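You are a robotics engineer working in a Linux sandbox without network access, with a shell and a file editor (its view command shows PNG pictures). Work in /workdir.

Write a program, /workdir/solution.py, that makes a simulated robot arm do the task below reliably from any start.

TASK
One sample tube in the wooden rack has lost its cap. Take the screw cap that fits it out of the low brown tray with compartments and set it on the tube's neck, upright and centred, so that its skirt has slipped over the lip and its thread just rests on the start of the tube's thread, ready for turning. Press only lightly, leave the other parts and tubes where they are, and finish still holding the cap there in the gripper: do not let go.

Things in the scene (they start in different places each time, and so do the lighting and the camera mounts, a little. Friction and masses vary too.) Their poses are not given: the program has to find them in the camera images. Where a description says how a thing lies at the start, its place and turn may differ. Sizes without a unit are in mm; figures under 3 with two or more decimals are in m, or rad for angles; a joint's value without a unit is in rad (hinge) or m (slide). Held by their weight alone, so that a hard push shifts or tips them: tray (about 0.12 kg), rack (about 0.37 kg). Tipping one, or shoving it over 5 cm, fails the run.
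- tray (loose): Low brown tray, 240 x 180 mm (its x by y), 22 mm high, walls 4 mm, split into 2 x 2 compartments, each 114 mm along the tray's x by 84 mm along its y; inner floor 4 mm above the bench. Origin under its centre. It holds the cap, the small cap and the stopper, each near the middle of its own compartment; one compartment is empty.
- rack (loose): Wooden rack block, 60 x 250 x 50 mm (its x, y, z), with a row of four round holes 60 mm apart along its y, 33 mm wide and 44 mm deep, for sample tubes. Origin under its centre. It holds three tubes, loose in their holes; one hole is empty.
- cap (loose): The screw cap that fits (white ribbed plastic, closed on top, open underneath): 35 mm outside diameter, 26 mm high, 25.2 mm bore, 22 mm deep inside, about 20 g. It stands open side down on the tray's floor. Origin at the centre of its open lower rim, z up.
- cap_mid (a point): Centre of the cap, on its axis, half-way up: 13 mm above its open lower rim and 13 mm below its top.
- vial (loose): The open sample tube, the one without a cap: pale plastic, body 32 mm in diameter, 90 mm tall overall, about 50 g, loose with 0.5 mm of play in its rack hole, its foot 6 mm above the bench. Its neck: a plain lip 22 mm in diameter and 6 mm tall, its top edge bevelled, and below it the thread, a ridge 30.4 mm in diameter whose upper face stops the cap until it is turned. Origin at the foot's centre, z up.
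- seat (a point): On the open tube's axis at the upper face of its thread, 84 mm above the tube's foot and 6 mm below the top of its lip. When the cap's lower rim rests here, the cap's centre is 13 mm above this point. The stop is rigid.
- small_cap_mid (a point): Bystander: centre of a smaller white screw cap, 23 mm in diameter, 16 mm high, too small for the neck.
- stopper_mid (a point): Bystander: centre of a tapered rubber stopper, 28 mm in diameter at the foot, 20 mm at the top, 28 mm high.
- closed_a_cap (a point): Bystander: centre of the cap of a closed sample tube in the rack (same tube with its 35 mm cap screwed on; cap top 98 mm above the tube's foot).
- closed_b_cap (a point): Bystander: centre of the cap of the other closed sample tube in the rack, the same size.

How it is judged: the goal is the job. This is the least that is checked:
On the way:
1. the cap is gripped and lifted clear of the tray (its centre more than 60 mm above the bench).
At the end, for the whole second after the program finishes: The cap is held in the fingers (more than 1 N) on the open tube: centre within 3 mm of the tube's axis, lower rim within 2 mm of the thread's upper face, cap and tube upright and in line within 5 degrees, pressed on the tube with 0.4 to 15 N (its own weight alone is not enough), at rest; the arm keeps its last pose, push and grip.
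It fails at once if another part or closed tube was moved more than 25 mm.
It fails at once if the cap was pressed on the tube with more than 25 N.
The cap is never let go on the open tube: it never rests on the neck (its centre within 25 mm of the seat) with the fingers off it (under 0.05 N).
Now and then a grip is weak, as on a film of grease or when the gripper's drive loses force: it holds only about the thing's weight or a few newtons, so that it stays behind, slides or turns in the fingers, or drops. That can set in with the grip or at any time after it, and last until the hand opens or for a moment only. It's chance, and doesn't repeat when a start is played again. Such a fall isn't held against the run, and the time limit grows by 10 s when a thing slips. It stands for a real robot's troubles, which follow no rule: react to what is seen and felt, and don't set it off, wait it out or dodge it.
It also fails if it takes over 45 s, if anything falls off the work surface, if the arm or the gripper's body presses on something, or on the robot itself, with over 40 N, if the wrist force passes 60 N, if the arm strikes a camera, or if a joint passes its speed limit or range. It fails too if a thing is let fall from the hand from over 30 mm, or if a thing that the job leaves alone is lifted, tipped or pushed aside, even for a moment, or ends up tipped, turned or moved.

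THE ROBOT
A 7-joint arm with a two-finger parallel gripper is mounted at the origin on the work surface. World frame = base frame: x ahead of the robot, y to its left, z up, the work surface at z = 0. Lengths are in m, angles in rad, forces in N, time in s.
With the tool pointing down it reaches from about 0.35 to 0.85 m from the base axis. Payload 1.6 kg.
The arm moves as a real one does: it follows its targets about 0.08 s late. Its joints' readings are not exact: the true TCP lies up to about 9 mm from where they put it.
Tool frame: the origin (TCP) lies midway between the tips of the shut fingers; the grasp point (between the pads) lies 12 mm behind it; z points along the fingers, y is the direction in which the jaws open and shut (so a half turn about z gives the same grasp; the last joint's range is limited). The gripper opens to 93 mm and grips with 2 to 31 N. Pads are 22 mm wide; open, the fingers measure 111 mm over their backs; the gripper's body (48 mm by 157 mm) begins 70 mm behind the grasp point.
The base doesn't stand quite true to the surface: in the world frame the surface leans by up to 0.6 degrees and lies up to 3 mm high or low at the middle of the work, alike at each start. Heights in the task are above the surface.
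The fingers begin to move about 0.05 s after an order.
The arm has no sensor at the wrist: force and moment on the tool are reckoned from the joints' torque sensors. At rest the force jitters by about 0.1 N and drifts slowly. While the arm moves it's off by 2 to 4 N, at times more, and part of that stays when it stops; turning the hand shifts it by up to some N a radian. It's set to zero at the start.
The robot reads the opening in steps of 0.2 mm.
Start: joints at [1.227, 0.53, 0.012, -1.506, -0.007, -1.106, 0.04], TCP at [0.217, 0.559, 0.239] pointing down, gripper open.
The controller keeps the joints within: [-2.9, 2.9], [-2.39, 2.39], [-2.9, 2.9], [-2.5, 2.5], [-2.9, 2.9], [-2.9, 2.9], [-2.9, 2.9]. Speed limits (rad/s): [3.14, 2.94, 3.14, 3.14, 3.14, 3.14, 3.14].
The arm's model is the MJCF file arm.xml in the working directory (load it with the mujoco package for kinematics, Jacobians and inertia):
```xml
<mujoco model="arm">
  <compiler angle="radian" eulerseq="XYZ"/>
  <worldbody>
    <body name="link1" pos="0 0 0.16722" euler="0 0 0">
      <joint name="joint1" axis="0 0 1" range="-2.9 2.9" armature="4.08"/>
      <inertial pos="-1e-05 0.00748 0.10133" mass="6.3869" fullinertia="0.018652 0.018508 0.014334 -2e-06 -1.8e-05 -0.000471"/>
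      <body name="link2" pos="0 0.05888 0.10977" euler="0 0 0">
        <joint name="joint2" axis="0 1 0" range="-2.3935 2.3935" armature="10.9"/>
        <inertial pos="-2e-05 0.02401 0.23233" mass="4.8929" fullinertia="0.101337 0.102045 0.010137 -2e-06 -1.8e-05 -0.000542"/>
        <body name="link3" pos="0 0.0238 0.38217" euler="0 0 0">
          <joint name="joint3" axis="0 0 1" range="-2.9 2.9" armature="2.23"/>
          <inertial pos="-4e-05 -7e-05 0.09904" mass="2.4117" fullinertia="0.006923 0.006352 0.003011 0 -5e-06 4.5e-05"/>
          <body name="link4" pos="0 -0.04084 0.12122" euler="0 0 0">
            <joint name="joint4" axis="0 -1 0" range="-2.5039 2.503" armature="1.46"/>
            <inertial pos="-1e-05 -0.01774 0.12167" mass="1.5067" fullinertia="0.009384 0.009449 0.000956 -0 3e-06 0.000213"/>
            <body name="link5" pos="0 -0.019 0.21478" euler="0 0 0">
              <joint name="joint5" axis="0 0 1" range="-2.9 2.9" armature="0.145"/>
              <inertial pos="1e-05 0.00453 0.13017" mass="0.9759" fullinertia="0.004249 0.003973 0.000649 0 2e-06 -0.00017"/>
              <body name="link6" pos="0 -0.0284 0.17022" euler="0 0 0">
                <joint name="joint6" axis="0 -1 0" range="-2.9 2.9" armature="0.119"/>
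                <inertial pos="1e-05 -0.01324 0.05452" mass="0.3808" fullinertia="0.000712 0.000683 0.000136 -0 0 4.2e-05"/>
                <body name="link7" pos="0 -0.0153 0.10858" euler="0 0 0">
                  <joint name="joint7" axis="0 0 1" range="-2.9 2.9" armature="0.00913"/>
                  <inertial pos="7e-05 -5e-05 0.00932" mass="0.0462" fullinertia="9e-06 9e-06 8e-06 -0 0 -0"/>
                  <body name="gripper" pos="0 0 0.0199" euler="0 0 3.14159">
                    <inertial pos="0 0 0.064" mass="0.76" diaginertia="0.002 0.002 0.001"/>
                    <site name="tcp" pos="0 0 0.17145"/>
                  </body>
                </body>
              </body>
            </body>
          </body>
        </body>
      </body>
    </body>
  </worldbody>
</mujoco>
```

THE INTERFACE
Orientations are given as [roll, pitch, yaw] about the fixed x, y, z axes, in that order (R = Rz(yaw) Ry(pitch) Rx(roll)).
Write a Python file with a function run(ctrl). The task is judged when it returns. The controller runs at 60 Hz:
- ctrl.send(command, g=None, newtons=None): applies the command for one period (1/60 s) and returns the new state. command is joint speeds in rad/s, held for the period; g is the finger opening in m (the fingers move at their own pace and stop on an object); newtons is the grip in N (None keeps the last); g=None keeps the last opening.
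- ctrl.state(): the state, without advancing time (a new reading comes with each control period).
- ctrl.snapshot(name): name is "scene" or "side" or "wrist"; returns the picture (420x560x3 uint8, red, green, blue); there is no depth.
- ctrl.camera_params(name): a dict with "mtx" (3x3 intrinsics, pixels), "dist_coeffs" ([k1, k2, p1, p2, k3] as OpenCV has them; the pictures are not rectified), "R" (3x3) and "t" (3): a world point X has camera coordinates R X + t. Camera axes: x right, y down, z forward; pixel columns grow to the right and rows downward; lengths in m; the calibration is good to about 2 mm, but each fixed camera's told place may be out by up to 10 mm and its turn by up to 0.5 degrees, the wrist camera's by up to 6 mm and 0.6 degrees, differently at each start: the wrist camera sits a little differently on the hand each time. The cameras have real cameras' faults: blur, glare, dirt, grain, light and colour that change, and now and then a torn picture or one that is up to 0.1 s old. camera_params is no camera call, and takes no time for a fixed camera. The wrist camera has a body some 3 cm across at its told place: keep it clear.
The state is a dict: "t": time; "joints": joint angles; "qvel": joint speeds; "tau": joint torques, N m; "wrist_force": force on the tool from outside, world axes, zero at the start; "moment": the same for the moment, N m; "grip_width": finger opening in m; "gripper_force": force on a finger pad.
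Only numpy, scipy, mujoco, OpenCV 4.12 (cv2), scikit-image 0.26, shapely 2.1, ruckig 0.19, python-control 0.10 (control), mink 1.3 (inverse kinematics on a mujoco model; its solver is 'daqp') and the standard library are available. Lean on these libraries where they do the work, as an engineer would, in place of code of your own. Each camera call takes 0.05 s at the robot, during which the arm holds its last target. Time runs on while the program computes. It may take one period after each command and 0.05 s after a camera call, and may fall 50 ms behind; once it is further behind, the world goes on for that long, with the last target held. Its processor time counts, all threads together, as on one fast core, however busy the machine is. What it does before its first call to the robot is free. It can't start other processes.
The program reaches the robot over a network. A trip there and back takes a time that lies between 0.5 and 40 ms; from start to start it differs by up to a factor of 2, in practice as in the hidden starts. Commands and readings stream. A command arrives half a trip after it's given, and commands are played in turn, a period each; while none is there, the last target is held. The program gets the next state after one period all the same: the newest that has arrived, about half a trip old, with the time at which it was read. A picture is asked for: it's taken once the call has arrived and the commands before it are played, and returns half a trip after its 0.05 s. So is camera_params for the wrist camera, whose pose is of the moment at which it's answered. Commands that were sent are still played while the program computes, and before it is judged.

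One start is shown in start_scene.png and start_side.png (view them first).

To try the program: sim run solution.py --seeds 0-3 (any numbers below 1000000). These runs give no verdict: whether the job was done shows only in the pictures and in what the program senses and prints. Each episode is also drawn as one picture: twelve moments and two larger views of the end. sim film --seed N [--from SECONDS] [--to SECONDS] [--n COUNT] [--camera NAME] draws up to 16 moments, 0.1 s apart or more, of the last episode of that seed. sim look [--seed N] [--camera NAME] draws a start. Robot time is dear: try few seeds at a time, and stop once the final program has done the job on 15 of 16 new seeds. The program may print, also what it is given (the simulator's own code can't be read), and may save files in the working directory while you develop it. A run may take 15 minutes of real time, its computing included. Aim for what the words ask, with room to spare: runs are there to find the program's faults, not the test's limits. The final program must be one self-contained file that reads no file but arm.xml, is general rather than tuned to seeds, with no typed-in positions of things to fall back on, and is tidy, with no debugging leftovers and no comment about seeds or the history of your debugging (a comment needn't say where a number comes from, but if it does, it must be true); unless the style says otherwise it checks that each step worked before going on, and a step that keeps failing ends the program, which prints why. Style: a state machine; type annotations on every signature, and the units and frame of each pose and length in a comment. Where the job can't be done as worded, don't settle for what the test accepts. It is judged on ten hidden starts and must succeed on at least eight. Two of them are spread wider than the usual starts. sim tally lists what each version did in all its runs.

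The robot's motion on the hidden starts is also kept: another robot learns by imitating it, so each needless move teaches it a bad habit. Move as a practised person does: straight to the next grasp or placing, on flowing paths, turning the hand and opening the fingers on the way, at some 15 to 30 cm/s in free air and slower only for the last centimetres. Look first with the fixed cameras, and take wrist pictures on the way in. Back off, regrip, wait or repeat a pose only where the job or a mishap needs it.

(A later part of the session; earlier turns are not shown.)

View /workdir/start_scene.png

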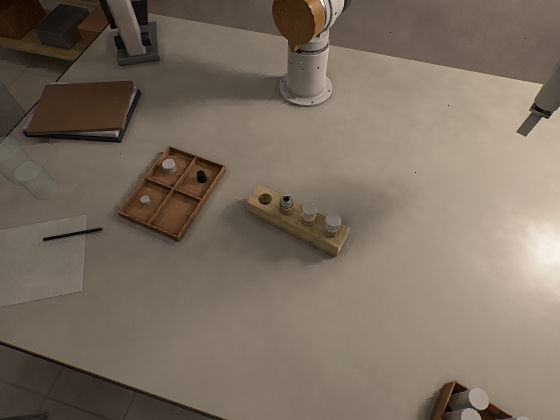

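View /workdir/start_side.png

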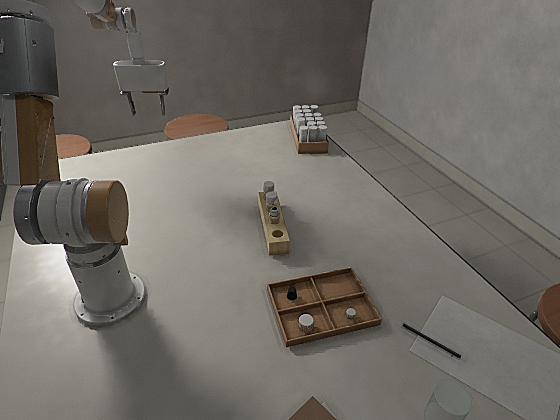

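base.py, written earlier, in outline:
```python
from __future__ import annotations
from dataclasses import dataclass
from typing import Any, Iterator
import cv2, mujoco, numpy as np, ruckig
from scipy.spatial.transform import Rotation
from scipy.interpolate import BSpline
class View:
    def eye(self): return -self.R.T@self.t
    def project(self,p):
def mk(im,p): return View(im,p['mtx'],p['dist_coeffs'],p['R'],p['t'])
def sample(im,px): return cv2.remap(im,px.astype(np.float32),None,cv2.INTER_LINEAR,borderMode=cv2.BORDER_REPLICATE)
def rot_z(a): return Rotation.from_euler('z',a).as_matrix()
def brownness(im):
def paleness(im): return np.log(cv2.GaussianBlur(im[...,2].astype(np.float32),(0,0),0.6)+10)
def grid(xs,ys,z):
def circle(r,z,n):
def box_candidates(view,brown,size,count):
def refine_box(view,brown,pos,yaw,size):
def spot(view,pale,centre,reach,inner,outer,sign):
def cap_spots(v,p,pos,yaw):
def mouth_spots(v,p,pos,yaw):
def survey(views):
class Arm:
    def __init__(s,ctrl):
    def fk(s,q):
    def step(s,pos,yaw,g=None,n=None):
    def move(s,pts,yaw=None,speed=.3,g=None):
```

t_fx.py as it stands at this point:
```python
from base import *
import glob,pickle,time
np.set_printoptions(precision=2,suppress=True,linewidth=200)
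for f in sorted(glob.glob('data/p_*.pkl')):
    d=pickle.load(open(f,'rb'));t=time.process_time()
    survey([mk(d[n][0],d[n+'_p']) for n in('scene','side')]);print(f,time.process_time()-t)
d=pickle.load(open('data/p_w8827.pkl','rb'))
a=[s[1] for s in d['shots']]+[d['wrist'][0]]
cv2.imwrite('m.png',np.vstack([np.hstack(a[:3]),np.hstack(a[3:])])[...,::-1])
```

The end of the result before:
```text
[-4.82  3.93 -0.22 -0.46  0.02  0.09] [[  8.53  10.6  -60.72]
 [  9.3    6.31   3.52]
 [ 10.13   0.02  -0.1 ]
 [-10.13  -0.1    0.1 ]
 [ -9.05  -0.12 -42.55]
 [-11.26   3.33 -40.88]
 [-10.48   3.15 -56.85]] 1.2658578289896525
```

```bash
cd /workdir; cat > fit.py <<'E'
from base import *
@dataclass
class Pose:
    p: Array; R: Array
    def apply(s,x): return x@s.R.T+s.p
    def local(s,x): return (x-s.p)@s.R
    def __matmul__(s,o): return Pose(s.apply(o.p),s.R@o.R)
    def inv(s): return Pose(-s.R.T@s.p,s.R.T)
def trace(V,spacing=.001):
    V=np.asarray(V,float);d=np.diff(V,axis=0);l=np.linalg.norm(d,axis=1);L=np.r_[0,np.cumsum(l)]
    s=np.arange(spacing/2,L[-1],spacing);i=np.searchsorted(L,s)-1;t=d[i]/l[i,None]
    return np.stack([V[i]+t*(s-L[i])[:,None],t],1)
def silhouette(view,pose,V,spacing=.001):
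    h=cv2.convexHull(view.project(pose.apply(V)).astype(np.float32),clockwise=True,returnPoints=False).ravel()
    return trace(V[np.r_[h,h[0]]],spacing)
def ring(r,z,spacing=.001,dark=False):
    c=circle(r,z,72);c=np.vstack([c,c[:1]]);return trace(c[::-1] if dark else c,spacing)
def edge_pixels(view,pose,E):
    px=view.project(pose.apply(E[:,0]));t=view.project(pose.apply(E[:,0]+1e-4*E[:,1]))-px
    t/=np.linalg.norm(t,axis=1,keepdims=True)+1e-12
    return px,t[:,::-1]*[1,-1]
def slide(view,chan,E,pose,reach,cap_=.4):
    px,n=edge_pixels(view,pose,E[::max(1,len(E)//48)]);o=np.arange(-reach,reach+.1,1.5);sh=grid(o,o,0).reshape(-1,3)
    q=px+sh[:,None,:2]
    s=np.clip(sample(chan,q+2*n)-sample(chan,q-2*n),-cap_,cap_).mean(1)
    depth=(view.R@pose.apply(E[:,0].mean(0))+view.t)[2]
    return Pose(pose.p+view.R.T@sh[s.argmax()]*depth/view.mtx[0,0],pose.R),s.max()/cap_
def find_edges(chan,px,n,reach):
    o=np.arange(-reach-1,reach+1.01,.5);pr=sample(chan,px[:,None]+n[:,None]*o[:,None])
    g=pr[:,3:]-pr[:,:-3];c=(o[3:]+o[:-3])/2
    i=1+(g[:,1:-1]*(1-.4*(c[1:-1]/reach)**2)).argmax(1);k=np.arange(len(px));a,b,d=g[k,i-1],g[k,i],g[k,i+1]
    ok=(b>=a)&(b>=d)&(b>0)
    return c[i]+.25*np.clip((a-d)/np.minimum(a-2*b+d,-1e-6),-1,1),np.where(ok,b,0)
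def fit(view,parts,pose,spread,reaches=(4,2.5,1.5,1.5),dbg=None):
    x=np.zeros(6)
    def moved(x): return Pose(pose.p+x[:3],Rotation.from_rotvec(x[3:]).as_matrix()@pose.R)
    P=np.vstack([E[:,0] for _,E in parts])
    for reach in reaches:
        now=moved(x);rows=[]
        for chan,E in parts:
            px,n=edge_pixels(view,now,E);off,g=find_edges(chan,px,n,reach)
            rows.append((px,n,off,np.clip(g/(np.median(g)+1e-6),0,1)**2))
        px,n,off,w=(np.concatenate(a) for a in zip(*rows))
        J=np.stack([((view.project(moved(x+e).apply(P))-px)*n).sum(1)/1e-5 for e in np.eye(6)*1e-5],1)
        dx=np.zeros(6)
        for _ in range(4):
            W=w/(1+((off-J@dx)/(reach/3))**2)
            H=J.T@(J*W[:,None])+np.diag(1/spread**2)
            dx=np.linalg.solve(H,J.T@(W*off)-x/spread**2)
        x+=dx
    if dbg is not None: dbg.update(px=px+n*(J@dx)[:,None],obs=px+n*off[:,None],res=off-J@dx,w=w,n=n,P=P,sd=np.sqrt(np.diag(np.linalg.inv(H))))
    return moved(x),float(np.mean((np.abs(off-J@dx)<.8)&(w>.1)))
def gray(im): return cv2.GaussianBlur(cv2.cvtColor(im,cv2.COLOR_RGB2GRAY).astype(np.float32),(0,0),.6)
def blue(im): return cv2.GaussianBlur(im[...,2].astype(np.float32),(0,0),.6)
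FING=np.array([[[8.5,10.5,-58],[9.3,6.3,2]],[[10,6,3.5],[10,3.5,3.5]],[[10.1,3,0],[10.1,.5,0]],[[9.5,0,0],[-10,0,0]],[[-10.1,0,0],[-9.1,0,-42]],[[-11.2,3.3,-42],[-10.5,3.2,-54]]])*1e-3
def fingers(w,F=None):
    F=FING if F is None else F
    E=np.vstack([trace(s+[0,w/2,0]) for s in F]);M=E*[1,-1,1];E[:,1]*=-1
    return np.vstack([E,M])
_m=mujoco.MjModel.from_xml_path('arm.xml');_d=mujoco.MjData(_m)
def fk(q):
    _d.qpos[:]=q;mujoco.mj_kinematics(_m,_d);return Pose(_d.site_xpos[0].copy(),_d.site_xmat[0].reshape(3,3).copy())
def calib(d,im=None,w=.09317,dbg=None):
    T=fk(d['st']['joints']);c=d['wrist_p'];im=d['wrist'][0] if im is None else im
    v=View(im,c['mtx'],c['dist_coeffs'],c['R']@T.R,c['R']@T.p+c['t']);g=gray(im);E=fingers(w)
    p,s=slide(v,np.log(g+10),E,Pose(np.zeros(3),np.eye(3)),18,.25)
    p,q=fit(v,[(g,E)],p,np.array([.005]*3+[.004]*3),(6,4,2.5,1.5),dbg)
    return p,q,s,View(im,v.mtx,v.dist,v.R@p.R,v.R@p.p+v.t)
def wview(v,im,q):
    T=fk(q).inv();return View(im,v.mtx,v.dist,v.R@T.R,v.R@T.p+v.t)
E
cat > v.py <<'E'
from fit import *
import glob,pickle
import matplotlib; matplotlib.use('Agg'); import matplotlib.pyplot as plt
np.set_printoptions(precision=2,suppress=True,linewidth=200)
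fig,ax=plt.subplots(4,2,figsize=(19,16));ax=iter(ax.ravel());A=[];RR=[]
for k,f in enumerate(sorted(glob.glob('data/p_*.pkl'))):
    d=pickle.load(open(f,'rb'));g={}
    p,q,s,v=calib(d,dbg=g);r=Rotation.from_matrix(p.R).as_rotvec(degrees=True);print(f,p.p*1e3,r,'%.2f %.2f'%(q,s),v.eye*1e3);A.append(np.r_[p.p*1e3,r]);RR.append(g['res'])
    if k%2:
        a=next(ax);a.imshow(v.image);a.plot(*g['px'].T,'r.',ms=2);a.set_xlim(130,450);a.set_ylim(380,245)
    if len(d['wrist'])>1: print('    2nd',calib(d,d['wrist'][1])[0].p*1e3)
    for tag,im,c,st in d.get('shots',[]):
        w=wview(v,im,st['joints'])
        if tag=='c':
            V=np.vstack([circle(.0175,0,48),circle(.0175,.026,48)]);P=Pose(d['cap'],np.eye(3));b=blue(im)
            P,s=slide(w,np.log(b+10),silhouette(w,P,V),P,36)
            P,q=fit(w,[(b,silhouette(w,P,V))],P,np.array([.05]*3+[1e-4]*3));print('    cap',P.p*1e3,'%.2f %.2f'%(s,q),d['cap']*1e3)
        elif '8827' in f:
            P=Pose(d['seat'],np.eye(3));b=gray(im);E=ring(.008,.006,dark=True)
            P,s=slide(w,np.log(b+10),E,P,36)
            P,q=fit(w,[(b,E)],P,np.array([.1]*3+[1e-4]*3));print('    vial',P.p*1e3,'%.2f %.2f'%(s,q),d['seat']*1e3)
print(np.mean(A,0),np.std(A,0));a=next(ax);a.plot(np.median(RR,0));a.grid()
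plt.tight_layout();plt.savefig('m.png')
E
python v.py
```

View /workdir/m.png

```text
data/p_000.pkl [-4.49  2.95 -1.1 ] [-0.32  0.06  0.08] 0.75 0.93 [  89.64   -7.76 -149.89]
    2nd [-4.52  2.96 -1.12]
data/p_001.pkl [ 0.46  2.23 -4.31] [ 0.07  0.03 -0.11] 0.72 0.86 [  84.65   -7.77 -146.69]
    2nd [ 0.48  2.23 -4.31]
data/p_002.pkl [-2.   -1.99 -3.16] [-0.04  0.04  0.09] 0.70 0.96 [  87.1    -3.57 -147.85]
    2nd [-2.04 -2.   -3.17]
data/p_003.pkl [-3.02  3.88 -4.04] [ 0.27  0.04 -0.14] 0.90 0.87 [  88.17   -9.89 -146.9 ]
    2nd [-2.97  3.87 -3.82]
data/p_004.pkl [1.01 2.24 2.56] [ 0.06  0.01 -0.19] 0.71 0.95 [  84.02   -7.64 -153.59]
    2nd [1.   2.26 2.54]
data/p_005.pkl [-0.01  0.58 -3.46] [ 0.01 -0.05 -0.1 ] 0.75 0.96 [  84.91   -6.   -147.69]
    2nd [-0.05  0.59 -3.49]
data/p_006.pkl [ 0.22  3.93 -6.22] [ 0.16  0.02 -0.14] 0.75 0.79 [  84.85   -9.66 -144.77]
    2nd [ 0.2   3.93 -6.29]
data/p_007.pkl [4.22 3.53 0.92] [-0.3   0.03  0.09] 0.73 0.95 [  80.88   -8.39 -151.97]
    2nd [4.23 3.52 0.97]
data/p_w1992.pkl [-3.53 -1.76  0.87] [ 0.13  0.02 -0.14] 0.78 0.96 [  88.61   -3.9  -151.86]
    cap [ 471.55 -242.18   -2.19] 1.00 0.79 [ 464.2  -232.05    4.  ]
    cap [ 471.56 -242.09   -2.08] 0.99 0.66 [ 464.2  -232.05    4.  ]
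data/p_w3158.pkl [ 0.25  4.57 -3.37] [-0.25  0.11 -0.01] 0.72 0.91 [  85.04   -9.43 -147.56]
    cap [ 526.   -325.01   -3.17] 0.98 0.81 [ 513.32 -318.26    4.  ]
    cap [ 525.99 -325.44   -3.03] 0.91 0.62 [ 513.32 -318.26    4.  ]
data/p_w5690.pkl [-1.42 -0.09 -2.78] [-0.26  0.04  0.09] 0.63 0.86 [  86.53   -4.92 -148.19]
    cap [526.66 -79.91   0.54] 1.00 0.83 [522.57 -91.21   4.  ]
    cap [526.29 -78.95   2.25] 0.99 0.61 [522.57 -91.21   4.  ]
data/p_w8827.pkl [-4.82  3.99 -0.15] [-0.34  0.02  0.08] 0.68 0.95 [  89.87   -8.76 -150.89]
    vial [477.22 202.51  84.73] 1.00 1.00 [476.6  200.61  90.  ]
    vial [476.22 201.67  83.24] 1.00 0.82 [476.6  200.61  90.  ]
    vial [476.23 202.18  86.91] 1.00 0.86 [476.6  200.61  90.  ]
    cap [ 469.55 -380.69   -3.62] 0.97 0.85 [ 464.88 -380.68    4.  ]
    cap [ 469.25 -380.59   -3.52] 0.96 0.72 [ 464.88 -380.68    4.  ]
[-1.09  2.01 -2.02 -0.07  0.03 -0.03] [2.51 2.19 2.5  0.21 0.03 0.11]
```

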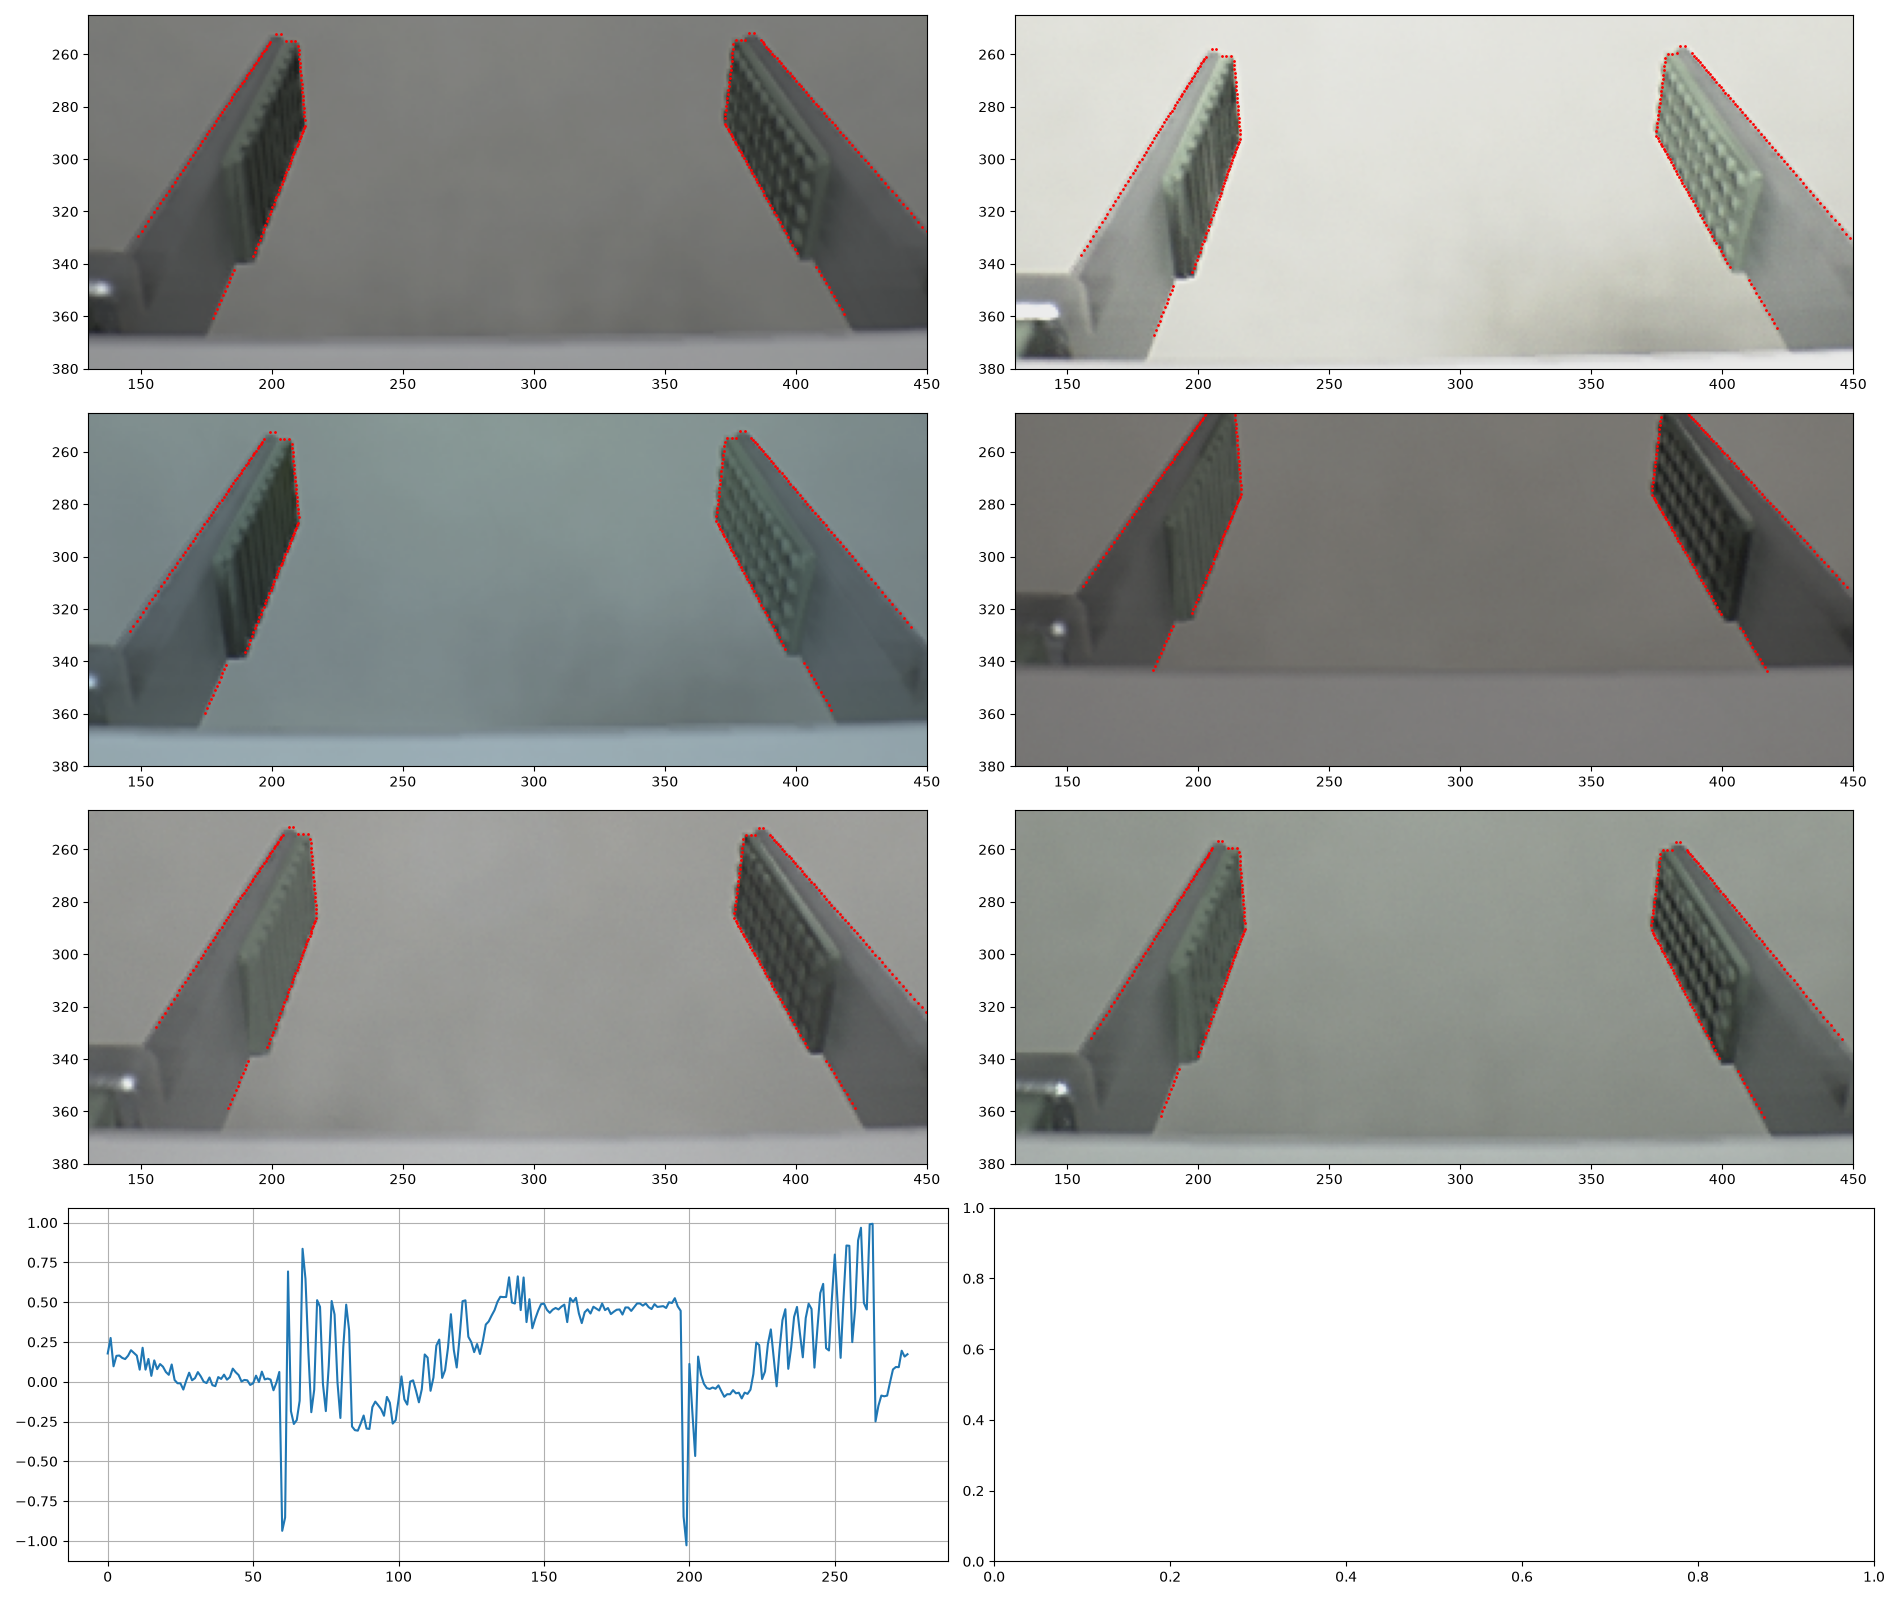

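```bash
cd /workdir; mkdir -p src rec; cat > src/a_head.py <<'E'
"""Take the screw cap out of the tray and hold it, lightly pressed, on the open tube's neck.

Units are m, rad, s and N; picture coordinates are in pixels (column, row).
Frames:
  world  the robot's base frame, z up
  tool   origin at the TCP, z along the fingers, y along the jaws, the wrist camera on the +x side
  cap    origin at the centre of the cap's open rim, z towards its top
  seat   origin on the open tube's axis at the thread's upper face, z up
  tray, rack  origin under the centre, axes as in the task
The cap and the tube are both measured by the wrist camera through the joints' readings, so the
errors of the camera's mount and of the readings largely cancel when one is set on the other.
"""
from __future__ import annotations

from collections import deque
from collections.abc import Callable, Sequence
from dataclasses import dataclass, replace
from enum import Enum, auto
from typing import Any

import cv2
import mujoco
import numpy as np
import ruckig
import shapely
from scipy.interpolate import BSpline
from scipy.spatial.transform import Rotation

Array = np.ndarray

DT = 1 / 60  # s, control period
UP = np.array([0.0, 0.0, 1.0])  # unit vector, world

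# The things' sizes, m, each in its own frame.
TRAY_SIZE = np.array([0.240, 0.180, 0.022])
TRAY_FLOOR = 0.004
TRAY_WALL = 0.004
COMPARTMENTS = [(x, y) for x in (-0.059, 0.059) for y in (-0.044, 0.044)]  # centres
RACK_SIZE = np.array([0.060, 0.250, 0.050])
HOLES = (-0.09, -0.03, 0.03, 0.09)  # along the rack's y
CAP_RADIUS = 0.0175
CAP_HEIGHT = 0.026
BORE_RADIUS = 0.0126
LIP_HEIGHT = 0.006
MOUTH_RADIUS = 0.008  # the dark opening inside the lip
THREAD_RADIUS = 0.0152
SEAT_HEIGHT = 0.090  # above the bench
TUBE_TOP = 0.104  # top of a closed tube above the bench

# Outline of the +y finger as the wrist camera sees it, triangulated from its pictures:
# segments, m, tool frame with y counted from the pad's face.
FINGER_OUTLINE = 1e-3 * np.array([
    [[8.5, 10.6, -60.0], [9.3, 6.4, 0.0]],
    [[9.5, 6.0, 1.5], [9.5, 3.5, 1.5]],
    [[10.1, 3.0, -2.0], [10.1, 0.5, -2.0]],
    [[9.5, 0.0, -2.0], [-10.0, 0.0, -2.0]],
    [[-10.1, 0.0, -2.0], [-9.1, -0.2, -44.0]],
    [[-11.2, 3.2, -44.0], [-10.5, 3.1, -56.0]],
])

# Motion and forces.
FREE_SPEED = 0.29  # m/s, in free air
NEAR_SPEED = 0.10  # m/s, the last centimetres
TOUCH_SPEED = 0.012  # m/s, over the lip
ACCELERATION = 0.8  # m/s^2
JERK = 5.0  # m/s^3
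TURN_RATE = 1.2  # rad/s, of the hand
JOINT_SPEED = 2.2  # rad/s
JOINT_MARGIN = 0.12  # rad, kept from the ends of the joints' ranges
OPENING = 0.056  # m, between the pads on the way to the cap
TIP_HEIGHT = 0.005  # m, TCP above the cap's rim in the grasp
GRIP = 25.0  # N
FULL_GRIP = 31.0  # N
TOUCH_FORCE = 2.5  # N
PRESS_FORCE = 5.0  # N


# ---------------------------------------------------------------- geometry

@dataclass(frozen=True)
class Pose:
    """A frame within its parent frame."""

    p: Array  # origin, m, parent frame
    R: Array  # axes as columns, parent frame

    def apply(self, points: Array) -> Array:
        """Points (m) from this frame to the parent."""
        return np.asarray(points) @ self.R.T + self.p

    def inverse(self) -> Pose:
        return Pose(-self.R.T @ self.p, self.R.T)

    def __matmul__(self, other: Pose) -> Pose:
        return Pose(self.apply(other.p), self.R @ other.R)


def turn(rotvec: Array) -> Array:
    """Rotation matrix of a rotation vector (rad)."""
    return cv2.Rodrigues(np.asarray(rotvec, float))[0]


def upright(position: Array, yaw: float = 0.0) -> Pose:
    """Pose with z up at a position (m, world), turned by yaw (rad)."""
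    return Pose(np.asarray(position, float), turn(yaw * UP))


def pointing_down(yaw: float) -> Array:
    """Tool axes (world) with the fingers down and tool x at the bearing yaw (rad)."""
    return turn(yaw * UP) @ np.diag([1.0, -1.0, -1.0])


def lattice(half_x: float, half_y: float, step: float) -> Array:
    """Grid (nx, ny, 3) about the origin in the plane z = 0, in the unit of its arguments."""
    xs, ys = (step * np.arange(-round(h / step), round(h / step) + 1) for h in (half_x, half_y))
    return np.stack(np.meshgrid(xs, ys, [0.0], indexing="ij"), -1)[:, :, 0]


def circle(radius: float, height: float, count: int) -> Array:
    """Points (m) anticlockwise round the z axis."""
    a = np.linspace(0, 2 * np.pi, count, endpoint=False)
    return np.stack([radius * np.cos(a), radius * np.sin(a), np.full(count, height)], -1)


def box_corners(size: Array) -> Array:
    """Corners (m) of a box whose origin lies under its centre."""
    return size * [[x, y, z] for x in (-0.5, 0.5) for y in (-0.5, 0.5) for z in (0, 1)]


# ---------------------------------------------------------------- pictures and edges

@dataclass(frozen=True)
class View:
    """A picture and the camera that took it."""

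    image: Array
    mtx: Array  # intrinsics, pixels
    dist: Array
    to_camera: Pose  # the viewed frame (world, or tool) within the camera's frame, m

    def project(self, points: Array) -> Array:
        """Pixels of points (m, viewed frame) in an array of any shape."""
        c = self.to_camera.apply(points)
        x, y = (np.clip(c[..., i] / np.maximum(c[..., 2], 1e-3), -1.3, 1.3) for i in (0, 1))
        k1, k2, p1, p2, k3 = self.dist
        r2 = x * x + y * y
        radial = 1 + r2 * (k1 + r2 * (k2 + r2 * k3))
        u = x * radial + 2 * p1 * x * y + p2 * (r2 + 2 * x * x)
        v = y * radial + 2 * p2 * x * y + p1 * (r2 + 2 * y * y)
        return np.stack([u, v], -1) * self.mtx.diagonal()[:2] + self.mtx[:2, 2]


def sample(channel: Array, pixels: Array) -> Array:
    """Interpolated values at pixels (n, m, 2)."""
    return cv2.remap(channel, pixels.astype(np.float32), None, cv2.INTER_LINEAR,
                     borderMode=cv2.BORDER_REPLICATE)


def brightness(image: Array) -> Array:
    return cv2.GaussianBlur(cv2.cvtColor(image, cv2.COLOR_RGB2GRAY).astype(np.float32), (0, 0), 0.6) + 10


def paleness(image: Array) -> Array:
    """The blue channel: high on white plastic, low on wood."""
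    return cv2.GaussianBlur(image[..., 2].astype(np.float32), (0, 0), 0.6) + 10


def brownness(image: Array) -> Array:
    """Log of red over blue, less that of the surrounding bench, whatever the light's colour."""
    smooth = cv2.GaussianBlur(image.astype(np.float32), (0, 0), 0.8) + 4
    ratio = np.log(smooth[..., 0] / smooth[..., 2])
    coded = np.clip(100 * ratio + 100, 0, 255).astype(np.uint8)
    bench = cv2.medianBlur(cv2.resize(coded, None, fx=0.25, fy=0.25, interpolation=cv2.INTER_AREA), 41)
    return ratio - (cv2.resize(bench, ratio.shape[::-1]).astype(np.float32) - 100) / 100


def trace(vertices: Array, spacing: float = 0.001) -> Array:
    """Edge elements (n, 2, 3) along a polyline (m): a point and a unit tangent each.

    The side on which the picture is expected to be higher lies to the left of the tangent.
    """
    steps = np.diff(vertices, axis=0)
    lengths = np.linalg.norm(steps, axis=1)
    starts = np.r_[0, np.cumsum(lengths)]
    along = np.arange(spacing / 2, starts[-1], spacing)
    i = np.searchsorted(starts, along) - 1
    tangents = steps[i] / lengths[i, None]
    return np.stack([vertices[i] + tangents * (along - starts[i])[:, None], tangents], 1)


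def silhouette(view: View, pose: Pose, vertices: Array, spacing: float = 0.001) -> Array:
    """Edge elements round a convex body (vertices in m, its own frame), higher inside."""
    pixels = view.project(pose.apply(vertices)).astype(np.float32)
    hull = cv2.convexHull(pixels, clockwise=True, returnPoints=False).ravel()
    return trace(vertices[np.r_[hull, hull[0]]], spacing)


def dark_disc(radius: float, height: float) -> Array:
    """Edge elements round a dark disc on the z axis (m)."""
    points = circle(radius, height, 72)[::-1]
    return trace(np.vstack([points, points[:1]]))


def edge_pixels(view: View, pose: Pose, edges: Array) -> tuple[Array, Array]:
    """Pixels of edge elements, and their unit normals towards the higher side."""
    pixels = view.project(pose.apply(edges[:, 0]))
    along = view.project(pose.apply(edges[:, 0] + 1e-4 * edges[:, 1])) - pixels
    along /= np.linalg.norm(along, axis=1, keepdims=True) + 1e-12
    return pixels, along[:, ::-1] * [1, -1]


def slide_edges(view: View, channel: Array, edges: Array, pose: Pose, reach: float,
                contrast: float) -> tuple[Pose, float]:
    """Shift a body across the picture by up to reach (pixels) to where its outline shows best.

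    Returns its pose (m, viewed frame) and the mean share of the given log contrast found there.
    """
    pixels, normals = edge_pixels(view, pose, edges[::max(1, len(edges) // 40)])
    shifts = lattice(reach, reach, 1.5).reshape(-1, 3)
    at = pixels + shifts[:, None, :2]
    steps = np.log(sample(channel, at + 2 * normals) / sample(channel, at - 2 * normals))
    scores = np.clip(steps / contrast, -1, 1).mean(1)
    depth = (view.to_camera @ pose).apply(edges[:, 0].mean(0))[2]
    shift = view.to_camera.R.T @ shifts[scores.argmax()] * depth / view.mtx[0, 0]
    return Pose(pose.p + shift, pose.R), float(scores.max())


def nearest_steps(channel: Array, pixels: Array, normals: Array, reach: float) -> tuple[Array, Array]:
    """Offset (pixels, up to reach) of the steepest rise along each normal, and a weight 0..1."""
    offsets = np.arange(-reach - 1, reach + 1.01, 0.5)
    profile = sample(channel, pixels[:, None] + normals[:, None] * offsets[:, None])
    rise, at = profile[:, 3:] - profile[:, :-3], (offsets[3:] + offsets[:-3]) / 2
    best = 1 + (rise * (1 - 0.4 * (at / reach) ** 2))[:, 1:-1].argmax(1)
    before, peak, after = (rise[np.arange(len(best)), best + k] for k in (-1, 0, 1))
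    fraction = np.clip((before - after) / np.minimum(before - 2 * peak + after, -1e-6), -1, 1)
    strength = np.where((peak >= before) & (peak >= after), peak, 0)
    return at[best] + fraction / 4, np.clip(strength / max(np.median(strength), 1e-6), 0, 1) ** 2


def fit_edges(view: View, parts: Sequence[tuple[Array, Array]], pose: Pose, spread: Sequence[float],
              reaches: Sequence[float] = (4, 2.5, 1.5, 1.5)) -> tuple[Pose, float]:
    """Fit a body's pose (m, viewed frame) to the picture by robust Gauss-Newton steps.

    parts are (channel, edge elements); spread is the doubt in the given pose along and about
    the viewed frame's axes (3 x m, 3 x rad). Also returns the share of the outline that was found.
    """
    def moved(by: Array) -> Pose:
        return Pose(pose.p + by[:3], turn(by[3:]) @ pose.R)

    prior = np.diag(1 / np.square(spread))
    points = np.vstack([edges[:, 0] for _, edges in parts])
    change = np.zeros(6)
    for reach in reaches:
        rows = []
        for channel, edges in parts:
            pixels, normals = edge_pixels(view, moved(change), edges)
            rows.append((pixels, normals, *nearest_steps(channel, pixels, normals, reach)))
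        pixels, normals, offsets, weights = (np.concatenate(column) for column in zip(*rows))
        jacobian = np.stack([((view.project(moved(change + e).apply(points)) - pixels) * normals).sum(1)
                             for e in 1e-5 * np.eye(6)], 1) / 1e-5
        step = np.zeros(6)
        for _ in range(4):
            weighted = jacobian.T * weights / (1 + (3 * (offsets - jacobian @ step) / reach) ** 2)
            step = np.linalg.solve(weighted @ jacobian + prior, weighted @ offsets - prior @ change)
        change += step
    return moved(change), float(np.mean((np.abs(offsets - jacobian @ step) < 1) & (weights > 0.1)))


E
cat > src/b_fixed.py <<'E'
# ---------------------------------------------------------------- fixed cameras

Spot = tuple[float, Array]  # log contrast, and position in m, world


def box_candidates(view: View, brown: Array, size: Array) -> list[Pose]:
    """Up to three rough poses (m, world) of a brown box of this size (m) within the arm's reach."""
    cell = 0.006  # m
    points = lattice(0.9, 0.9, cell)
    pixels = view.project(points + UP * size[2] / 2).astype(np.float32)
    plan = cv2.remap(np.clip(brown / 0.22, 0, 1) ** 2, pixels, None, cv2.INTER_LINEAR)
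    nx, ny = np.round(size[:2] / cell / 2).astype(int)
    best, yaws = np.zeros_like(plan), np.zeros_like(plan)
    for degrees in range(-90, 90, 6):
        warp = cv2.getRotationMatrix2D((len(plan) // 2, len(plan) // 2), -degrees, 1)
        turned = cv2.warpAffine(plan, warp, plan.shape)
        side, end = cv2.blur(turned, (2 * ny + 1, 3)), cv2.blur(turned, (3, 2 * nx + 1))
        score = (cv2.blur(turned, (2 * ny + 1, 2 * nx + 1))
                 - np.maximum(np.roll(side, nx + 4, 0), np.roll(side, -nx - 4, 0))
                 - (np.roll(end, ny + 3, 1) + np.roll(end, -ny - 3, 1)) / 4)
        score = cv2.warpAffine(score, warp, plan.shape, flags=cv2.WARP_INVERSE_MAP)
        yaws[score > best] = np.radians(degrees)
        best = np.maximum(best, score)
    radius = np.linalg.norm(points, axis=-1)
    best[(radius < 0.28) | (radius > 0.88)] = 0
    poses = []
    while len(poses) < 3 and best.max() > 0.2:
        i, j = np.unravel_index(best.argmax(), best.shape)
        poses.append(upright(points[i, j], yaws[i, j]))
        cv2.circle(best, (int(j), int(i)), round(0.12 / cell), 0, -1)
    return poses


def refine_box(view: View, brown: Array, pose: Pose, size: Array) -> tuple[Pose, float]:
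    """Pose (m, world) at which a brown box's silhouette shows best, and its contrast."""
    for step in (0.005, 0.003, 0.0012):  # m
        edges = silhouette(view, pose, box_corners(size), 0.012)
        across = edge_pixels(view, pose, edges)[1] * (1 + 300 * step)
        places = pose.p + lattice(4 * step, 4 * step, step).reshape(-1, 3)
        trials = []
        for yaw in 6 * step * np.arange(-3, 4):
            axes = turn(yaw * UP) @ pose.R
            at = view.project(places[:, None] + edges[:, 0] @ axes.T)
            scores = np.clip(sample(brown, at + across) - sample(brown, at - across), -0.05, 0.6).mean(1)
            trials.append((Pose(places[scores.argmax()], axes), float(scores.max())))
        pose, contrast = max(trials, key=lambda trial: trial[1])
    return pose, contrast


def best_spot(view: View, channel: Array, places: Array, inner: Array, outer: Array) -> Spot:
    """The place (m, world) where the inner points most exceed the outer ones (offsets in m)."""
    inside = sample(channel, view.project(places[:, None] + inner)).mean(1)
    around = np.sort(sample(channel, view.project(places[:, None] + outer)), axis=1)
    scores = inside - around[:, len(outer) // 3:].mean(1)
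    return float(scores.max()), places[scores.argmax()]


def cap_spots(view: View, tray: Pose) -> list[Spot]:
    """For each compartment, the best match to a white body as large as the cap."""
    pale = np.log(paleness(view.image))
    near = lattice(0.036, 0.024, 0.002).reshape(-1, 3)
    body = np.vstack([circle(0.014, CAP_HEIGHT, 12), circle(0.006, CAP_HEIGHT, 4), circle(0.012, 0.008, 8)])
    return [best_spot(view, pale, tray.apply(near + [x, y, TRAY_FLOOR]), body, circle(0.028, 0.016, 18))
            for x, y in COMPARTMENTS]


def seat_spots(view: View, rack: Pose) -> list[Spot]:
    """For each hole, the best match to a dark mouth within a pale neck."""
    dark = -np.log(paleness(view.image))
    near = lattice(0.008, 0.008, 0.001).reshape(-1, 3)
    mouth, neck = circle(0.003, LIP_HEIGHT, 6), circle(0.0108, 0.005, 18)
    return [best_spot(view, dark, rack.apply(near + [0, y, SEAT_HEIGHT]), mouth, neck) for y in HOLES]


def find_in_box(views: Sequence[View], size: Array,
                spots: Callable[[View, Pose], list[Spot]]) -> tuple[Pose, Array] | None:
    """Pose of the tray or rack and position of the wanted part in it (m, world), if it stands out.

    The first view proposes places for the box; all views are averaged for the result.
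    """
    browns = [brownness(view.image) for view in views]
    found, best = None, 0.0
    for rough in box_candidates(views[0], browns[0], size):
        boxes, outlines = zip(*(refine_box(v, b, rough, size) for v, b in zip(views, browns)))
        seen = [spots(view, box) for view, box in zip(views, boxes)]
        scores = np.mean([[score for score, _ in row] for row in seen], axis=0)
        second, first = np.argsort(scores)[-2:]
        merit = scores[first] * np.mean(outlines)
        if scores[first] > max(0.3, 1.3 * scores[second]) and merit > best:
            box = Pose(np.mean([box.p for box in boxes], axis=0), boxes[0].R)
            found, best = (box, np.mean([row[first][1] for row in seen], axis=0)), merit
    return found


E
cat > src/c_wrist.py <<'E'
# ---------------------------------------------------------------- wrist camera

CAP_SHAPE = np.vstack([circle(CAP_RADIUS, 0, 48), circle(CAP_RADIUS, CAP_HEIGHT, 48)])  # m, cap frame
PLACE_ONLY = (0.05, 0.05, 0.05, 1e-4, 1e-4, 1e-4)  # spread of a fit that leaves the axes alone


def calibrate_on_fingers(view: View, opening: float) -> View | None:
    """Correct a tool-frame view's camera pose on the fingers, which are opening (m) apart."""
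    right = np.vstack([trace(segment + [0, opening / 2, 0]) for segment in FINGER_OUTLINE])
    edges = np.vstack([right * [[1], [-1]], right * [1, -1, 1]])
    bright = brightness(view.image)
    tool, score = slide_edges(view, bright, edges, upright(np.zeros(3)), 21, 0.25)
    tool, found = fit_edges(view, [(bright, edges)], tool, [0.005] * 3 + [0.004, 0.004, 0.01], (6, 4, 2.5, 1.5))
    if score < 0.4 or found < 0.5 or np.linalg.norm(tool.p) > 0.013:
        return None
    return replace(view, to_camera=view.to_camera @ tool)


def locate_cap(view: View, guess: Pose, reach: float) -> Pose | None:
    pale = paleness(view.image)
    cap, score = slide_edges(view, pale, silhouette(view, guess, CAP_SHAPE), guess, reach, 0.4)
    cap, found = fit_edges(view, [(pale, silhouette(view, cap, CAP_SHAPE))], cap, PLACE_ONLY)
    print('cap', np.round(cap.p * 1e3, 1), round(score, 2), round(found, 2))
    return cap if score > 0.4 and found > 0.4 else None


def locate_seat(view: View, guess: Array) -> Array | None:
    bright = brightness(view.image)
    mouth = dark_disc(MOUTH_RADIUS, LIP_HEIGHT)
    seat, score = slide_edges(view, bright, mouth, upright(guess), 40, 0.4)
    seat, found = fit_edges(view, [(bright, mouth)], seat, (0.05, 0.05, 0.0002, 1e-4, 1e-4, 1e-4))
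    print('seat', np.round(seat.p * 1e3, 1), round(score, 2), round(found, 2))
    return seat.p if score > 0.6 and found > 0.6 else None


E
cat > src/d_arm.py <<'E'
# ---------------------------------------------------------------- the arm

def curve(controls: Sequence[Array]) -> Array:
    """Points (m) along the smooth curve from the first control point to the last."""
    degree = min(3, len(controls) - 1)
    knots = np.r_[[0] * degree, np.linspace(0, 1, len(controls) - degree + 1), [1] * degree]
    return BSpline(knots, np.array(controls), degree)(np.linspace(0, 1, 400))


class Arm:
    """Cartesian commands and readings on top of the joint-speed interface."""

    def __init__(self, ctrl: Any) -> None:
        self.ctrl = ctrl
        self.model = mujoco.MjModel.from_xml_path("arm.xml")
        self.data = mujoco.MjData(self.model)
        self.state = ctrl.state()
        self.joints = np.array(self.state["joints"])  # rad, as commanded
        self.target = self.forward(self.joints)  # commanded tool pose, m, world
        self.velocity = np.zeros(3)  # commanded, m/s, world
        self.opening = float(self.state["grip_width"])  # commanded, m
        self.grip = GRIP  # commanded, N
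        self.lifts: deque[float] = deque([0.0], maxlen=60)  # latest upward forces on the tool, N

    def forward(self, joints: Array) -> Pose:
        """Tool pose (m, world) at these joint angles (rad)."""
        self.data.qpos[:] = joints
        mujoco.mj_kinematics(self.model, self.data)
        return Pose(self.data.site_xpos[0].copy(), self.data.site_xmat[0].reshape(3, 3).copy())

    def solve(self, goal: Pose, joints: Array, steps: int = 2) -> Array:
        """Joint angles (rad) for a tool pose (m, world) near that of the given ones.

        The third joint stays as it is, which keeps the elbow up.
        """
        jacobian = np.zeros((6, 7))
        for _ in range(steps):
            now = self.forward(joints)
            mujoco.mj_comPos(self.model, self.data)
            mujoco.mj_jacSite(self.model, self.data, jacobian[:3], jacobian[3:], 0)
            jacobian[:, 2] = 0
            error = np.r_[goal.p - now.p, Rotation.from_matrix(goal.R @ now.R.T).as_rotvec()]
            joints = joints + jacobian.T @ np.linalg.solve(jacobian @ jacobian.T + 1e-5 * np.eye(6), error)
        return joints

    def tool(self) -> Pose:
        """Tool pose (m, world) by the joints' latest readings."""
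        return self.forward(self.state["joints"])

    def lift(self, seconds: float) -> float:
        """Mean upward force on the tool (N) over the last seconds."""
        return float(np.mean(list(self.lifts)[-round(seconds / DT):]))

    def step(self, goal: Pose) -> None:
        """Command a tool pose (m, world) for one period."""
        speeds = (self.solve(goal, self.joints) - self.joints) / DT
        speeds /= max(1.0, np.abs(speeds).max() / JOINT_SPEED)
        self.joints = self.joints + speeds * DT
        self.velocity, self.target = (goal.p - self.target.p) / DT, goal
        self.state = self.ctrl.send(speeds, self.opening, self.grip)
        self.lifts.append(self.state["wrist_force"][2])

    def drift(self, velocity: Array) -> None:
        """Move at a velocity (m/s, world) for one period."""
        self.step(Pose(self.target.p + velocity * DT, self.target.R))

    def hold(self, seconds: float) -> None:
        for _ in range(round(seconds / DT)):
            self.step(self.target)

    def brake(self) -> None:
        """Come to rest along the present direction."""
        count = int(np.linalg.norm(self.velocity) / (2 * ACCELERATION * DT)) + 2
        for velocity in np.linspace(self.velocity, 0, count)[1:]:
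            self.drift(velocity)

    def move(self, via: Sequence[Array], speed: float, axes: Array | None = None,
             stop_if: Callable[[], bool] | None = None, end_speed: float = 0.0) -> bool:
        """Follow a curve by the control points via (m, world), turning the tool to axes (world).

        Speeds are in m/s. Brakes and returns False as soon as stop_if holds.
        """
        start = self.target
        path = curve([start.p, *via])
        along = np.r_[0, np.cumsum(np.linalg.norm(np.diff(path, axis=0), axis=1) + 1e-9)]
        swing = Rotation.from_matrix((start.R if axes is None else axes) @ start.R.T).as_rotvec()
        limits = ruckig.InputParameter(1)
        limits.target_position, limits.target_velocity = [along[-1]], [end_speed]
        limits.max_velocity = [min(speed, TURN_RATE * along[-1] / (1.5 * np.linalg.norm(swing) + 1e-9))]
        limits.max_acceleration, limits.max_jerk = [ACCELERATION], [JERK]
        timing = ruckig.Trajectory(1)
        ruckig.Ruckig(1).calculate(limits, timing)
        for t in np.linspace(0, timing.duration, int(timing.duration / DT) + 2)[1:]:
            done = timing.at_time(t)[0][0]
            share = done / along[-1]
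            position = np.array([np.interp(done, along, column) for column in path.T])
            self.step(Pose(position, turn(swing * share ** 2 * (3 - 2 * share)) @ start.R))
            if stop_if and stop_if():
                self.brake()
                return False
        return True

    def picture(self, name: str) -> View:
        """A world-frame view from a camera, with the calibration as told."""
        image, told = self.ctrl.snapshot(name), self.ctrl.camera_params(name)
        return View(image, np.array(told["mtx"]), np.array(told["dist_coeffs"]),
                    Pose(np.array(told["t"]), np.array(told["R"])))


E
cat > src/e_task.py <<'E'
def run(ctrl):
    cv2.setNumThreads(1)
    arm = Arm(ctrl)
    views = [arm.picture(n) for n in ("scene", "side")]
    w = arm.picture("wrist")
    eye = calibrate_on_fingers(replace(w, to_camera=w.to_camera @ arm.tool()), arm.state["grip_width"])
    tray, cap0 = find_in_box(views, TRAY_SIZE, cap_spots)
    rack, seat0 = find_in_box(views, RACK_SIZE, seat_spots)
    def look():
        im = ctrl.snapshot("wrist"); arm.hold(DT)
        v = replace(eye, image=im)
        return v, replace(v, to_camera=v.to_camera @ arm.tool().inverse())
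    yaw = np.clip(np.radians(69), *(np.arctan2(tray.R[1, 1], tray.R[0, 1]) + np.array([-.3, .3])))
    R = pointing_down(yaw)
    arm.opening = OPENING
    g = cap0 + UP * .06
    arm.move([(arm.target.p + g) / 2 * [1, 1, 0] + UP * .23, g + UP * .09, g], FREE_SPEED, R)
    arm.hold(.1)
    cap = locate_cap(look()[1], upright(cap0), 40)
    g = cap.p + UP * TIP_HEIGHT
    arm.move([g + UP * .04, g + UP * .025, g], NEAR_SPEED)
    arm.hold(.1)
    locate_cap(look()[1], cap, 10)
    arm.opening = 0
    arm.hold(.4)
    held = locate_cap(look()[0], arm.tool().inverse() @ cap, 10)
    z = arm.tool().apply(held.p)[2]
    seat = seat0 + (cap.p - cap0) * .5
    seat[2] = z + .086
    g = seat + UP * .034 - R[:, 0] * .03 - R @ held.p
    s = arm.target.p
    arm.move([s + UP * .06, s + (g - s) * [.15, .15, 1] + UP * .02, s + (g - s) * [.8, .8, 1] + UP * .015, g], FREE_SPEED)
    arm.hold(.15)
    for i in range(2):
        a, b = look()
        locate_cap(a, held, 3)
        seat = locate_seat(b, seat)
    if arm.state['grip_width'] < .03: print('lost'); return
    f0 = arm.lift(.1)
    g = seat - R @ held.p
    arm.move([g + UP * .028, g + UP * .02, g + UP * .012], .07, end_speed=TOUCH_SPEED)
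    touched = False
    for i in range(180):
        e = seat - arm.tool().apply(held.p); f = arm.lift(.05) - f0
        if not touched and f > TOUCH_FORCE:
            touched = True; print('touch', i, np.round(e * 1e3, 2))
        v = e * [1, 1, 0] * (4 if i > 6 and not touched else 0)
        v[2] = np.clip(.001 * (f - PRESS_FORCE), -.005, .005) if touched else -TOUCH_SPEED
        if e[2] > .008: print('over'); break
        arm.drift(v)
    print('end', np.round(e * 1e3, 2), f)
    locate_cap(look()[0], held, 3)
    arm.hold(1)
E
cat > src/z_rec.py <<'E'


import pickle as _pk
_run = run
class _Rec:
    def __init__(s, c): s.c = c; s.ev = []; s.hook = globals().get('_hook')
    def send(s, v, g=None, newtons=None):
        if s.hook: g, newtons = s.hook(s, g, newtons)
        st = s.c.send(v, g, newtons); s.ev.append(('send', np.array(v), g, newtons, st)); return st
    def state(s):
        st = s.c.state(); s.ev.append(('state', st)); return st
    def snapshot(s, n):
        im = s.c.snapshot(n); s.ev.append(('snap', n, im, s.c.state())); return im
    def camera_params(s, n):
        p = s.c.camera_params(n); s.ev.append(('par', n, p)); return p
def run(ctrl):
    r = _Rec(ctrl)
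    try: _run(r)
    finally:
        k = _TAG + '_%04d' % (abs(ctrl.camera_params('scene')['t'][0]) * 1e8 % 1e4)
        print('rec', k); _pk.dump(r.ev, open(f'rec/{k}.pkl', 'wb'))
E
cat > mk.sh <<'E'
cat src/[a-e]_*.py > solution.py
(cat solution.py; echo "_TAG='$1'"; cat $2 $3 src/z_rec.py) > dev.py
E
sh mk.sh a; cat > t.py <<'E'
from solution import *
import glob,pickle,time
cv2.setNumThreads(1)
np.set_printoptions(precision=3,suppress=True,linewidth=200)
class C:
    def __init__(s,d): s.d=d
    def state(s): return s.d['st']
    def snapshot(s,n): return s.d[n][0]
    def camera_params(s,n): return s.d[n+'_p']
for f in sorted(glob.glob('data/p_*.pkl')):
    a=Arm(C(pickle.load(open(f,'rb'))));t=time.process_time();V=[a.picture(n) for n in('scene','side')];w=a.picture('wrist')
    print(find_in_box(V,TRAY_SIZE,cap_spots)[1],find_in_box(V,RACK_SIZE,seat_spots)[1],calibrate_on_fingers(replace(w,to_camera=w.to_camera@a.tool()),.09317).to_camera.inverse().p,time.process_time()-t)
E
python t.py
```

```text
[ 0.551 -0.174  0.004] [0.593 0.398 0.09 ] [ 0.089 -0.008 -0.152] 0.2617236810000001
[ 0.491 -0.149  0.004] [0.475 0.34  0.09 ] [ 0.084 -0.008 -0.149] 0.25531703800000005
[ 0.588 -0.202  0.004] [0.601 0.179 0.09 ] [ 0.087 -0.004 -0.15 ] 0.24167726299999992
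[ 0.455 -0.14   0.004] [0.526 0.296 0.09 ] [ 0.088 -0.009 -0.149] 0.24258956300000012
[ 0.597 -0.137  0.004] [0.57  0.355 0.09 ] [ 0.084 -0.007 -0.156] 0.23436738000000013
[ 0.59  -0.202  0.004] [0.548 0.326 0.09 ] [ 0.085 -0.006 -0.15 ] 0.2384054219999996
[ 0.53  -0.137  0.004] [0.511 0.314 0.09 ] [ 0.085 -0.009 -0.147] 0.24414462400000003
[ 0.519 -0.169  0.004] [0.593 0.157 0.09 ] [ 0.081 -0.009 -0.154] 0.237229492
[ 0.464 -0.232  0.004] [0.599 0.115 0.09 ] [ 0.089 -0.004 -0.154] 0.26814639299999987
[ 0.513 -0.319  0.004] [0.568 0.397 0.09 ] [ 0.085 -0.01  -0.15 ] 0.27221829500000005
[ 0.522 -0.091  0.004] [0.467 0.179 0.09 ] [ 0.086 -0.005 -0.15 ] 0.25736963899999976
[ 0.464 -0.381  0.004] [0.477 0.2   0.09 ] [ 0.09  -0.009 -0.153] 0.23962080100000005
```

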